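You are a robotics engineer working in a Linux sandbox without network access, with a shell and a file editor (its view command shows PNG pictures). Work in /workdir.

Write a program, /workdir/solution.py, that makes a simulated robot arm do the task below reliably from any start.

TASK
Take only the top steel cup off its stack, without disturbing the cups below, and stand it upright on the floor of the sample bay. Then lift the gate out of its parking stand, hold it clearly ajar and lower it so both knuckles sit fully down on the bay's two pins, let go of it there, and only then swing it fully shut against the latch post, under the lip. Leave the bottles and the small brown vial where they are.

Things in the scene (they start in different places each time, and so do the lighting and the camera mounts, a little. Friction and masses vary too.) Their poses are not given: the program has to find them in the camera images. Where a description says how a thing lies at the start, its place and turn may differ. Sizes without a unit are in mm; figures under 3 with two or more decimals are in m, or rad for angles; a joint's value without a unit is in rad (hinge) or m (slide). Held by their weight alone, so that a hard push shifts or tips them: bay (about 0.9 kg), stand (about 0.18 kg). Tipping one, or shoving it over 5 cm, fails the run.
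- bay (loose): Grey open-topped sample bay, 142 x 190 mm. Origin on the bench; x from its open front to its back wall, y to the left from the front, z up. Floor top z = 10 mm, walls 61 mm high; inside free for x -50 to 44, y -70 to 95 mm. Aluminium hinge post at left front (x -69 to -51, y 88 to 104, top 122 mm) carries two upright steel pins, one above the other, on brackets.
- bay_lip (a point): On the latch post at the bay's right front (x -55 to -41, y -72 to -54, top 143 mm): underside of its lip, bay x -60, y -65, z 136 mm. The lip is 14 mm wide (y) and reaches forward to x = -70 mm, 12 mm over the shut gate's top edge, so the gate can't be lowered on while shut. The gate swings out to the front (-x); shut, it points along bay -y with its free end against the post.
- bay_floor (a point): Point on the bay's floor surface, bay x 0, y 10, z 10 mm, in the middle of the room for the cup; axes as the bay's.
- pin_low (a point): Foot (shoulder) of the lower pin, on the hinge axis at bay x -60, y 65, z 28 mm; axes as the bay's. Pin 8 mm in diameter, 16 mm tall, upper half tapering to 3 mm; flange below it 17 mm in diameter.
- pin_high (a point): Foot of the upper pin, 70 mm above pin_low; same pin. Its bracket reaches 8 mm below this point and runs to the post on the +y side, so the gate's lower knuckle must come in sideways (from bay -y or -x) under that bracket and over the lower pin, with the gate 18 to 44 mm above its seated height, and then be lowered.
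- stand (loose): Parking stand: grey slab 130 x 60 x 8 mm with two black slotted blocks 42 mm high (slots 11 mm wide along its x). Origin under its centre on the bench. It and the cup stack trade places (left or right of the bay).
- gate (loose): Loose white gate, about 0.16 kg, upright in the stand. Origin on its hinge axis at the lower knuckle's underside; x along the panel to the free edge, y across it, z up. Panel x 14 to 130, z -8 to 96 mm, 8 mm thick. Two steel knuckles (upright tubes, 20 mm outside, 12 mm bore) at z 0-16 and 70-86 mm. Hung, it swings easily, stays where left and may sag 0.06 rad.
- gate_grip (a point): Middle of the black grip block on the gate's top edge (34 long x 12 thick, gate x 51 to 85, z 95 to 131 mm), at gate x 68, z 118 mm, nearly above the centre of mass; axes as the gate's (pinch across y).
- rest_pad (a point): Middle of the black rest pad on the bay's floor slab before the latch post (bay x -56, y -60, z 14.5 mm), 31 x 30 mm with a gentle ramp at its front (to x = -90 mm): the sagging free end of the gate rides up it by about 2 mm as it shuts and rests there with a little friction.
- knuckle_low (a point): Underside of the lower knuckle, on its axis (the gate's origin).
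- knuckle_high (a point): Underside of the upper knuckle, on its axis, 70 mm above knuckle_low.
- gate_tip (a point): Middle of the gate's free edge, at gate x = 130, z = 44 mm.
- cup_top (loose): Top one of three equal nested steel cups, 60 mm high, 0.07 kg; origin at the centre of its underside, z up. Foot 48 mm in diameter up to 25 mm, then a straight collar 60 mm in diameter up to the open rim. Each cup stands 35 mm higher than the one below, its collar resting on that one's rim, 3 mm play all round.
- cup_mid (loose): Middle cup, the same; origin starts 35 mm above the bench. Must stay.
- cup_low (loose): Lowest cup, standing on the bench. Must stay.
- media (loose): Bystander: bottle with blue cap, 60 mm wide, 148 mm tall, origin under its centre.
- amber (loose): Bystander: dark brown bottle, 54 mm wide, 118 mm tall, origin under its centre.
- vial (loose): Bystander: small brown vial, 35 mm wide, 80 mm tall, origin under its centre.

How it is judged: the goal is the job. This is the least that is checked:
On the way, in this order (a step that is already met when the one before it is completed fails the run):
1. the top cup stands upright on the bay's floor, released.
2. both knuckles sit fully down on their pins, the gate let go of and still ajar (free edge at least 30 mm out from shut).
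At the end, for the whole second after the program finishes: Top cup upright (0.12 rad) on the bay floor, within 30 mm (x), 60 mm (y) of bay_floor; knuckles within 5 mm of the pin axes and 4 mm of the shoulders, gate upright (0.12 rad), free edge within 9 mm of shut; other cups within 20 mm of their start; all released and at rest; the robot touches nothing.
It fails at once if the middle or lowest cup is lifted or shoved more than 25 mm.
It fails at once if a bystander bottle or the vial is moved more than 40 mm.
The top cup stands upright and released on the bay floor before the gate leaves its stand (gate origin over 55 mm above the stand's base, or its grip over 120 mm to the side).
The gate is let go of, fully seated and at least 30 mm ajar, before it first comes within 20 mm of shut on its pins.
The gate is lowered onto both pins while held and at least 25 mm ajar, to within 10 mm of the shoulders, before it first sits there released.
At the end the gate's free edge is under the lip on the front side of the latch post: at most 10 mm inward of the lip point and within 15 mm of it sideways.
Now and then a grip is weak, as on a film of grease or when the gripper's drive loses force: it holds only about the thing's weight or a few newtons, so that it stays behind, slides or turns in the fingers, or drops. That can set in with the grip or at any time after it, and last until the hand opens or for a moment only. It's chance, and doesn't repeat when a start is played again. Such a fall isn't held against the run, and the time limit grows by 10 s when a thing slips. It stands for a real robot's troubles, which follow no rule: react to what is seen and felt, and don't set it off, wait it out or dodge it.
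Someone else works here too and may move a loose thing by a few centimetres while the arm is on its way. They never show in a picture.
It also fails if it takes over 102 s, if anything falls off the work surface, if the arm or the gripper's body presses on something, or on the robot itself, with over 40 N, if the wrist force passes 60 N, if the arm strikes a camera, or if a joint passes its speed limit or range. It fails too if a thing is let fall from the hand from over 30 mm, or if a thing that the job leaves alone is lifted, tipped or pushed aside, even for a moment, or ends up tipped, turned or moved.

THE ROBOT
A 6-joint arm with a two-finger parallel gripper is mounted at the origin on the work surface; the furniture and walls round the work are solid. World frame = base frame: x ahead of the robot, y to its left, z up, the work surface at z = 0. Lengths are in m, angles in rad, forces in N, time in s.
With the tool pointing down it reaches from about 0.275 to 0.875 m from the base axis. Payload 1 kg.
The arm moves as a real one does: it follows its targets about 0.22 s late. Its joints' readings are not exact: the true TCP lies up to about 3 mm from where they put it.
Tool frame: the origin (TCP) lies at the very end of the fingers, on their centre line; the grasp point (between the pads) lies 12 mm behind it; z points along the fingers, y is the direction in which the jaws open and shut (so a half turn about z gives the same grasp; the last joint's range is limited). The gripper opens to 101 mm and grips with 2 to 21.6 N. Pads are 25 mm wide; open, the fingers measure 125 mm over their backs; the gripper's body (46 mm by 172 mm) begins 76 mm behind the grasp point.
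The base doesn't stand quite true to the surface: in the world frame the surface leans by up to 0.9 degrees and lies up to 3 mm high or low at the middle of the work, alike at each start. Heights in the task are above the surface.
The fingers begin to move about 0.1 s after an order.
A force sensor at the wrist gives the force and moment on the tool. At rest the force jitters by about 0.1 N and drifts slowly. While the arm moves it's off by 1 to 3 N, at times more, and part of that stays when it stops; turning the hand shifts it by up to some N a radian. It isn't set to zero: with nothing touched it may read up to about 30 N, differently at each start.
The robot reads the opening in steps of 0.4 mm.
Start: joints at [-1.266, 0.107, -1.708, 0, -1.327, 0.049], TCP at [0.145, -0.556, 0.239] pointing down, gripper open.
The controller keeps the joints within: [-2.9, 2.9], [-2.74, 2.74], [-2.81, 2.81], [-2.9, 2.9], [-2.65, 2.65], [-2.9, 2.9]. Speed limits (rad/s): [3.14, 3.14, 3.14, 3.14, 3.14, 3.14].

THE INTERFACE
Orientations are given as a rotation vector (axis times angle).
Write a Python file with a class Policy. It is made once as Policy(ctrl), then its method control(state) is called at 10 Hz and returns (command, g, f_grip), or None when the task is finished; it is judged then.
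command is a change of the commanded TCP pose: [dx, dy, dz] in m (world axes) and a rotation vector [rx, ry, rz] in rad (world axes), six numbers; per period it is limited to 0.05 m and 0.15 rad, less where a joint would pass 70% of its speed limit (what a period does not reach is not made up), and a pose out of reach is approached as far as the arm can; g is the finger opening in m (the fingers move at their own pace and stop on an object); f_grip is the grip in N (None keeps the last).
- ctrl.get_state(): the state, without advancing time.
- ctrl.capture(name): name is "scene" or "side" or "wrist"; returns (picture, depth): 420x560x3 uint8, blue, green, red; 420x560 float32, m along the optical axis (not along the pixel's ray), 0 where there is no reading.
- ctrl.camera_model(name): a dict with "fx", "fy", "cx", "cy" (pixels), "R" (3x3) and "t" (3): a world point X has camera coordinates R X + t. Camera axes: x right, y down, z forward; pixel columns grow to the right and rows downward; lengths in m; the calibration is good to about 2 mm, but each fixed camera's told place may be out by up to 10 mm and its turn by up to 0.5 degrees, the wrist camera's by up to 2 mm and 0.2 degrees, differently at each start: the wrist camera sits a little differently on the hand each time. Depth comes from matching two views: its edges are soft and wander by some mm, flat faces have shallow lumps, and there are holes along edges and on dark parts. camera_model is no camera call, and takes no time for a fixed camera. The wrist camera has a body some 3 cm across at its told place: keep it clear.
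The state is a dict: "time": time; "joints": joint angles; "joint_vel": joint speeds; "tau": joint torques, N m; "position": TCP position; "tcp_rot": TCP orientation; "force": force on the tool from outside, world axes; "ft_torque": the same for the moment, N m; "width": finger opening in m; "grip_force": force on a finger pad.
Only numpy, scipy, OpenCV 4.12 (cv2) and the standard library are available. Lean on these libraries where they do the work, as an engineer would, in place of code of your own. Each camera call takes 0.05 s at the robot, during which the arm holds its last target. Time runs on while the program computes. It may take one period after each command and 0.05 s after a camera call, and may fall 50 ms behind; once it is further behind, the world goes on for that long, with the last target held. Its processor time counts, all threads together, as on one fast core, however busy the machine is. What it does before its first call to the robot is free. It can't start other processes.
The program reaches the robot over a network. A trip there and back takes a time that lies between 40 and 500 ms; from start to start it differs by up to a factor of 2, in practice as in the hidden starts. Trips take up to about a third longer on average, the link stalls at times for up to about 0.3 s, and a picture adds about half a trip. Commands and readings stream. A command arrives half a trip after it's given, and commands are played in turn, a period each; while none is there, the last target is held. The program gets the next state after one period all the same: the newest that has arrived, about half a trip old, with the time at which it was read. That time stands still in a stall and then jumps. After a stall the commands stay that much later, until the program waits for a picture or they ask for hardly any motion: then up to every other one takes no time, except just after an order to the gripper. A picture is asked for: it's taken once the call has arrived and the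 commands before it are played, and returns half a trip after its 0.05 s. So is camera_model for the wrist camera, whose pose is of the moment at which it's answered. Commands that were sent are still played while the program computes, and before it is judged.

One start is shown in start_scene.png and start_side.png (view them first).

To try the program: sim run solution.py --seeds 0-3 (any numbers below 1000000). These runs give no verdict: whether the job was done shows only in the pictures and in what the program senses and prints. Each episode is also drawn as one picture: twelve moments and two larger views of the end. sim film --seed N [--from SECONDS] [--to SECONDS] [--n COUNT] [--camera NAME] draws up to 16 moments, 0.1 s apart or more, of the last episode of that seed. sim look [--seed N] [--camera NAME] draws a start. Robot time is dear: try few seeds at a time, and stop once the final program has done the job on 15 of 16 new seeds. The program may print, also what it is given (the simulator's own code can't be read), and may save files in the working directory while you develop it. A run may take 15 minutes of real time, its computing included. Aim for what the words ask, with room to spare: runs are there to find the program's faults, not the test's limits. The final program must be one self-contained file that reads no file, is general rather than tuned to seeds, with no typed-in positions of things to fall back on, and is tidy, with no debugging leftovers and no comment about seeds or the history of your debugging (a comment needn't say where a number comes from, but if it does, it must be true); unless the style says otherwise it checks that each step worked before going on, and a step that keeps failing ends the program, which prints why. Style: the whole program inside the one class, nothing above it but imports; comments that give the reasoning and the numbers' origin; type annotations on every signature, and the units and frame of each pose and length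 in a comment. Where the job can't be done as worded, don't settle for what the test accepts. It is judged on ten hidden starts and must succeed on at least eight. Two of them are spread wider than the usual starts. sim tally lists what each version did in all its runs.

View /workdir/start_scene.png

View /workdir/start_side.png

```bash
cd /workdir; ls -la; sim --help; sim run --help; sim look --help; sim film --help; nproc; python3 -c "import sys,cv2,scipy,numpy;print(sys.version,cv2.__version__,scipy.__version__,numpy.__version__)"; python3 -c "import matplotlib"
```

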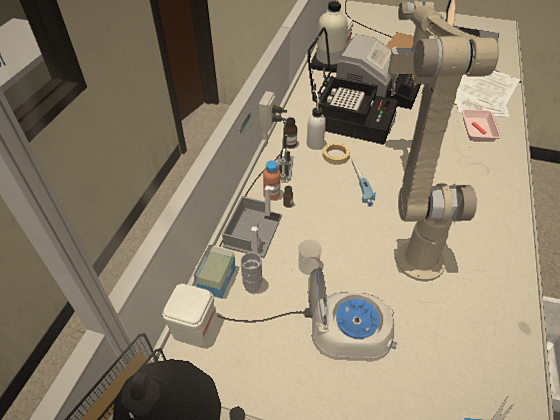

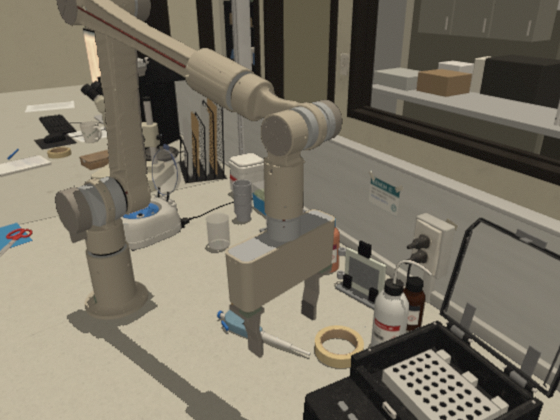

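```text
total 716
drwxr-xr-x  3 agent agent   4096 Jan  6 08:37 .
drwxr-xr-x 23 root  root    4096 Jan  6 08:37 ..
drwxr-xr-x  2 agent agent   4096 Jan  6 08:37 pics
-rw-r--r--  1 agent agent 373508 Jan  1  1970 start_scene.png
-rw-r--r--  1 agent agent 341776 Jan  1  1970 start_side.png
usage: sim [-h] {run,look,film,tally} ...

positional arguments:
  {run,look,film,tally}

options:
  -h, --help            show this help message and exit
usage: sim run [-h] [--seeds SEEDS] [--film] program

positional arguments:
  program

options:
  -h, --help     show this help message and exit
  --seeds SEEDS
  --film
usage: sim look [-h] [--seed SEED] [--camera CAMERA]

options:
  -h, --help       show this help message and exit
  --seed SEED
  --camera CAMERA
usage: sim film [-h] [--seed SEED] [--from START] [--to STOP] [--n N]
                [--camera CAMERA]

options:
  -h, --help       show this help message and exit
  --seed SEED
  --from START
  --to STOP
  --n N
  --camera CAMERA
4
3.13.15 (main, Aug  5 2026, 12:25:43) [GCC 15.3.0] 4.12.0 1.16.1 2.3.5
Traceback (most recent call last):
  File "<string>", line 1, in <module>
    import matplotlib
ModuleNotFoundError: No module named 'matplotlib'
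```

```bash
cd /workdir; for s in 0 1 2 3; do sim look --seed $s; done; sim look --seed 0 --camera wrist; ls pics; sim tally
```

```text
picture: /workdir/pics/look_1.png
picture: /workdir/pics/look_2.png
picture: /workdir/pics/look_3.png
picture: /workdir/pics/look_4.png
picture: /workdir/pics/look_5.png
look_1.png
look_2.png
look_3.png
look_4.png
look_5.png
no runs yet
```

View /workdir/pics/look_1.png

View /workdir/pics/look_2.png

View /workdir/pics/look_3.png

View /workdir/pics/look_5.png

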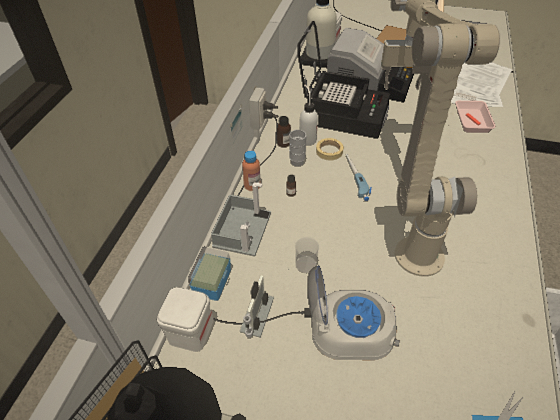

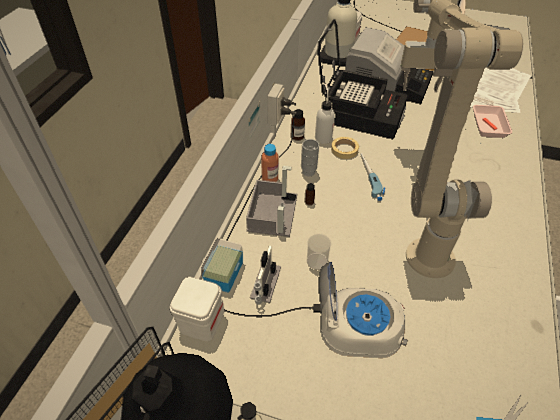

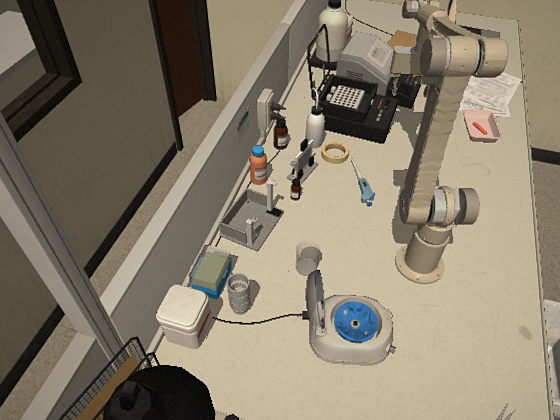

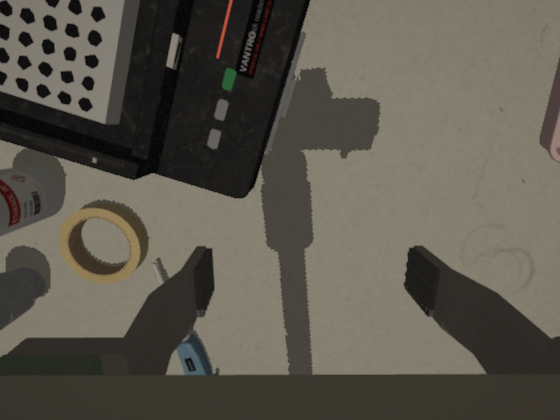

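```bash
mkdir -p /workdir/dev /workdir/data; cd /workdir; cat > dev/probe0.py <<'E'
import numpy as np, pickle, time
class Policy:
    def __init__(s, ctrl):
        s.c=ctrl; s.n=0
        d={}
        print(ctrl.get_state())
        for n in ['scene','side','wrist']:
            d[n]=(ctrl.capture(n),ctrl.camera_model(n)); print(n,d[n][1], ctrl.get_state()['time'])
        d['state']=ctrl.get_state()
        pickle.dump(d,open('/workdir/data/p0.pkl','wb'))
    def control(s,state):
        s.n+=1
        print(state['time'],state['force'])
        if s.n>3: return None
        return np.zeros(6),0.1,None
E
sim run dev/probe0.py --seeds 0; ls data pics
```

```text
seed 0: ran (2.33 s)
  peaks (forces smoothed over 0.04 s; joint_speed as a share of its limit): {'wrist_N': 0.34, 'joint_speed': 0.0}
  printed:
    {'time': 0.0, 'joints': array([-1.26610728,  0.10649712, -1.72193932,  0.0025401 , -1.32684249,
            0.0489971 ]), 'joint_vel': array([ 0.00218647,  0.00298435, -0.00696268,  0.00264601, -0.00032408,
           -0.00030737]), 'tau': array([ 3.15275429e-02, -1.68574958e+01,  1.36394284e+01, -5.84838018e-01,
           -5.72304638e-02,  2.24528385e-03]), 'position': array([ 0.14427642, -0.55019379,  0.23100968]), 'tcp_rot': array([-2.4781172 ,  1.9148248 ,  0.01538091]), 'force': array([  4.25641019,   7.94104043, -13.28594653]), 'ft_torque': array([ 0.27006992, -0.01673674,  0.0772074 ]), 'grip_force': 0.0, 'width': 0.10061999999999999}
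    scene {'fx': 461.5358105673608, 'fy': 461.5358105673608, 'cx': 274.7296662246472, 'cy': 212.27657339124127, 'R': array([[-0.96582795, -0.25900973, -0.00950449],
           [-0.18812461,  0.72578404, -0.66169983],
           [ 0.1782849 , -0.63730016, -0.74970861]]), 't': array([0.43332086, 0.12951518, 1.42721449])} 0.1333
    side {'fx': 456.6978615922106, 'fy': 456.6978615922106, 'cx': 274.1678990801279, 'cy': 203.91079980617906, 'R': array([[ 0.85989799, -0.50945519, -0.03210688],
           [-0.24362397, -0.35430894, -0.90283583],
           [ 0.44857865,  0.78416872, -0.42878504]]), 't': array([-0.37950578,  0.21283985,  1.1267368 ])} 0.3667
    wrist {'fx': 303.93693184733456, 'fy': 303.93693184733456, 'cx': 276.07446548545744, 'cy': 210.98604073864777, 'R': array([[-0.96753259, -0.25273653, -0.00222089],
           [-0.24356958,  0.93002114,  0.27519909],
           [-0.06748739,  0.26680503, -0.96138469]]), 't': array([0.01902085, 0.51112498, 0.53918247])} 0.625
    0.625 [  3.84319998   7.86784443 -13.73975461]
    0.7167 [  4.02572206   7.80063848 -13.46463032]
    0.8333 [  3.98404827   7.87089344 -13.32161554]
    0.925 [  4.34450399   7.95909254 -13.65481954]
seed 0 drawn, picture: /workdir/pics/film_1_0.png
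1 run
data:
p0.pkl

pics:
film_1_0.png
look_1.png
look_2.png
look_3.png
look_4.png
look_5.png
```

```bash
cd /workdir; cat > dev/u.py <<'E'
import numpy as np, cv2, pickle
from scipy.spatial.transform import Rotation as Ro
np.set_printoptions(precision=4,suppress=True,linewidth=160)
def cloud(dep,m):
    v,u=np.mgrid[:dep.shape[0],:dep.shape[1]]
    P=np.stack([(u-m['cx'])/m['fx']*dep,(v-m['cy'])/m['fy']*dep,dep],-1)
    return (P-m['t'])@m['R']
def col(a,lo,hi,mask=None):
    im=cv2.applyColorMap((np.clip((a-lo)/(hi-lo),0,1)*255).astype(np.uint8),cv2.COLORMAP_TURBO)
    if mask is not None: im[~mask]=0
    return im
def top(P,img,x0=.1,x1=.85,y0=-.7,y1=.6,r=.002,lo=-.01,hi=.2):
    H=int((x1-x0)/r);W=int((y1-y0)/r)
    i=((x1-P[:,0])/r).astype(int);j=((y1-P[:,1])/r).astype(int)
    k=(i>=0)&(i<H)&(j>=0)&(j<W)&(P[:,2]<.45)
    o=np.argsort(P[k,2]);i=i[k][o];j=j[k][o]
    Z=np.full((H,W),-1.);Z[i,j]=P[k,2][o];C=np.zeros((H,W,3),np.uint8);C[i,j]=img[k][o]
    return col(Z,lo,hi,Z>-1),C
E
cat > dev/a0.py <<'E'
from u import *
d=pickle.load(open('../data/p0.pkl','rb'))
st=d['state'];R=Ro.from_rotvec(st['tcp_rot']).as_matrix();print(R)
rows=[]
for n in ['scene','side','wrist']:
    (im,dep),m=d[n];print(n,-m['R'].T@m['t'])
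    P=cloud(dep,m);rows.append(np.hstack([im,col(P[...,2],-.02,.2,dep>0)]))
m=d['wrist'][1];print(R.T@(-m['R'].T@m['t']-st['position']),R.T@m['R'].T,dep[dep>0].min())
cv2.imwrite('../pics/a.png',np.vstack(rows))
(im,dep),m=d['scene'];P=cloud(dep,m);a,b=top(P[dep>0],im[dep>0],r=.003,x0=-.1);cv2.imwrite('../pics/b.png',cv2.resize(np.vstack([a,b]),None,fx=2,fy=2,interpolation=0))
E
cd dev; python3 a0.py
```

View /workdir/pics/a.png

View /workdir/pics/b.png

```text
[[ 0.2523 -0.9676 -0.0018]
 [-0.9675 -0.2523  0.0143]
 [-0.0143 -0.0018 -0.9999]]
scene [0.1884 0.9278 1.1598]
side [-0.1272 -1.0015  0.6631]
wrist [ 0.1793 -0.6144  0.3777]
[ 0.069  -0.0179 -0.1479] [[ 0.0004 -0.9652 -0.2615]
 [ 1.      0.0005 -0.0002]
 [ 0.0004 -0.2615  0.9652]] 0.050995886
```

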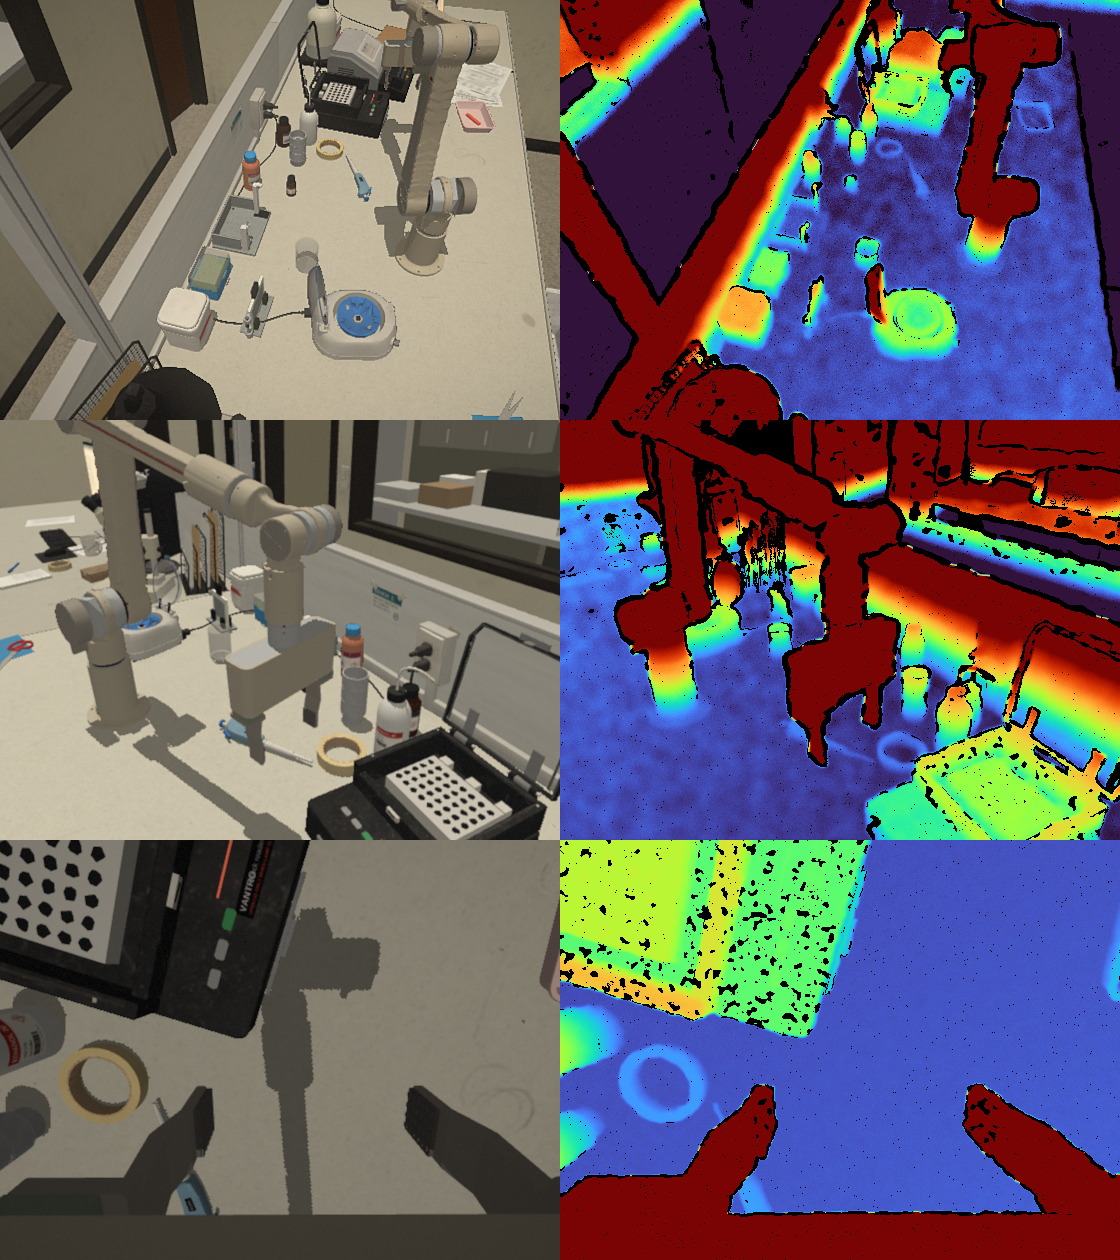

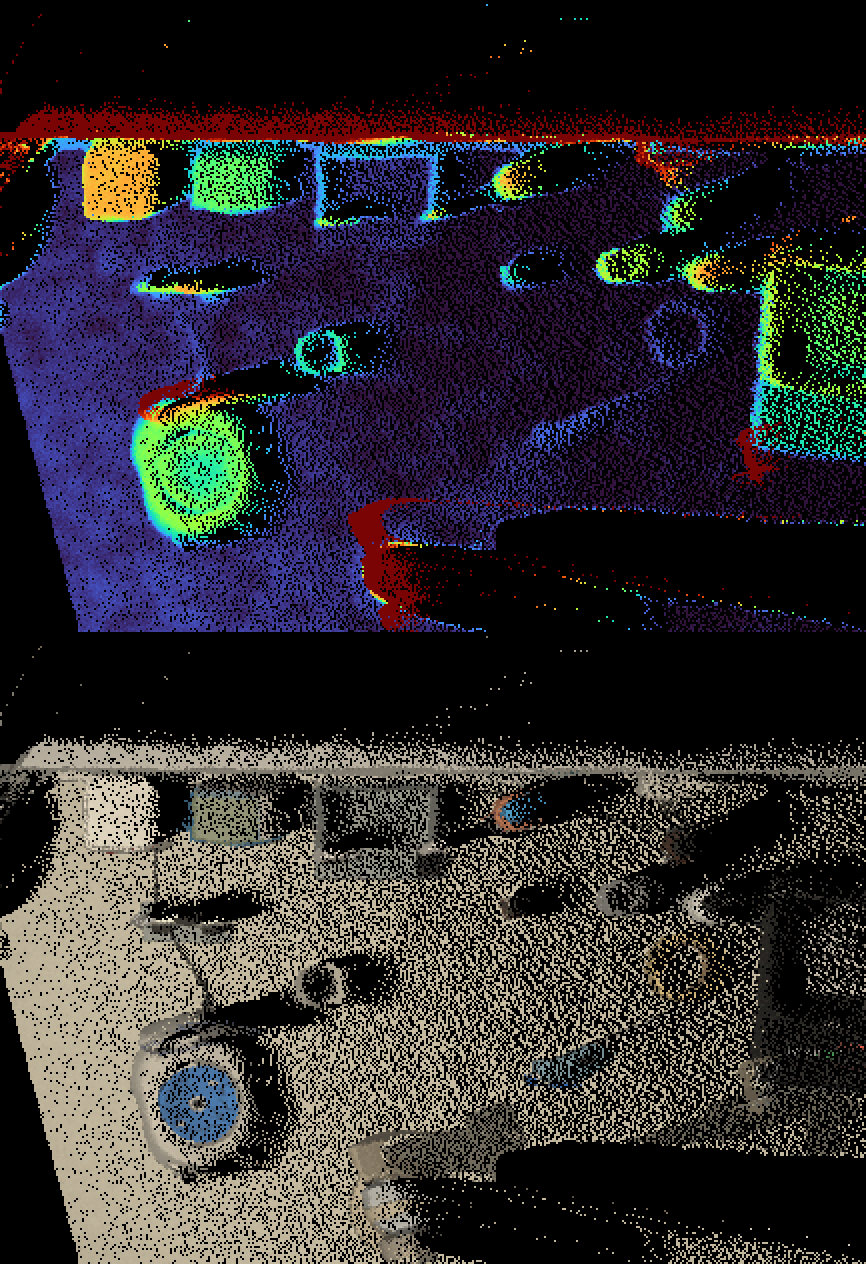

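```bash
cd /workdir/dev; cat > a1.py <<'E'
from u import *
d=pickle.load(open('../data/p0.pkl','rb'))
Ps=[];Is=[]
for n in ['scene','side']:
    (im,dep),m=d[n];P=cloud(dep,m)[dep>0];Ps.append(P);Is.append(im[dep>0])
    k=(abs(P[:,1])<.3)&(P[:,0]>.6)&(P[:,0]<.9)
    for z in np.arange(0,.7,.04):
        q=P[k&(abs(P[:,2]-z-.02)<.02)]
        if len(q)>5: print(n,round(z,2),len(q),np.percentile(q[:,0],[2,50,98]))
P=np.vstack(Ps);I=np.vstack(Is)
a,b=top(P,I,r=.003,x0=-.1,lo=0,hi=.4);cv2.imwrite('../pics/b.png',cv2.resize(np.vstack([a]),None,fx=2,fy=2,interpolation=0))
for nm,(x0,x1,y0,y1) in dict(centr=(.1,.35,.15,.45),wash=(.35,.55,-.5,-.4),box=(.5,.62,.35,.5),tip=(.5,.62,.2,.32),plug=(.56,.63,-.5,-.3),beak=(.28,.36,.08,.17)).items():
    q=P[(P[:,0]>x0)&(P[:,0]<x1)&(P[:,1]>y0)&(P[:,1]<y1)&(P[:,2]<.45)];print(nm,np.percentile(q[:,2],[90,99,100]))
E
python3 a1.py
```

View /workdir/pics/b.png

```text
scene 0.0 931 [0.6013 0.6248 0.6432]
scene 0.04 1198 [0.6029 0.6399 0.646 ]
scene 0.08 825 [0.6043 0.6421 0.6482]
scene 0.12 805 [0.6367 0.6422 0.6482]
scene 0.16 915 [0.6362 0.642  0.6483]
scene 0.2 1018 [0.6382 0.6441 0.6491]
scene 0.24 1073 [0.6393 0.6452 0.6936]
scene 0.28 1980 [0.6409 0.6564 0.6828]
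side 0.0 569 [0.6066 0.6382 0.6528]
side 0.04 701 [0.6066 0.6505 0.6549]
side 0.08 1275 [0.6128 0.6515 0.6572]
side 0.12 1352 [0.6215 0.6521 0.6583]
side 0.16 1398 [0.6437 0.6509 0.6591]
side 0.2 1529 [0.6429 0.6519 0.6594]
side 0.24 1440 [0.6473 0.6544 0.7014]
side 0.28 796 [0.6481 0.6576 0.6943]
centr [0.1333 0.238  0.3398]
wash [0.1282 0.1541 0.1795]
box [0.1337 0.1369 0.3347]
tip [0.0807 0.085  0.3303]
plug [0.2037 0.2128 0.2662]
beak [0.0734 0.08   0.0821]
```

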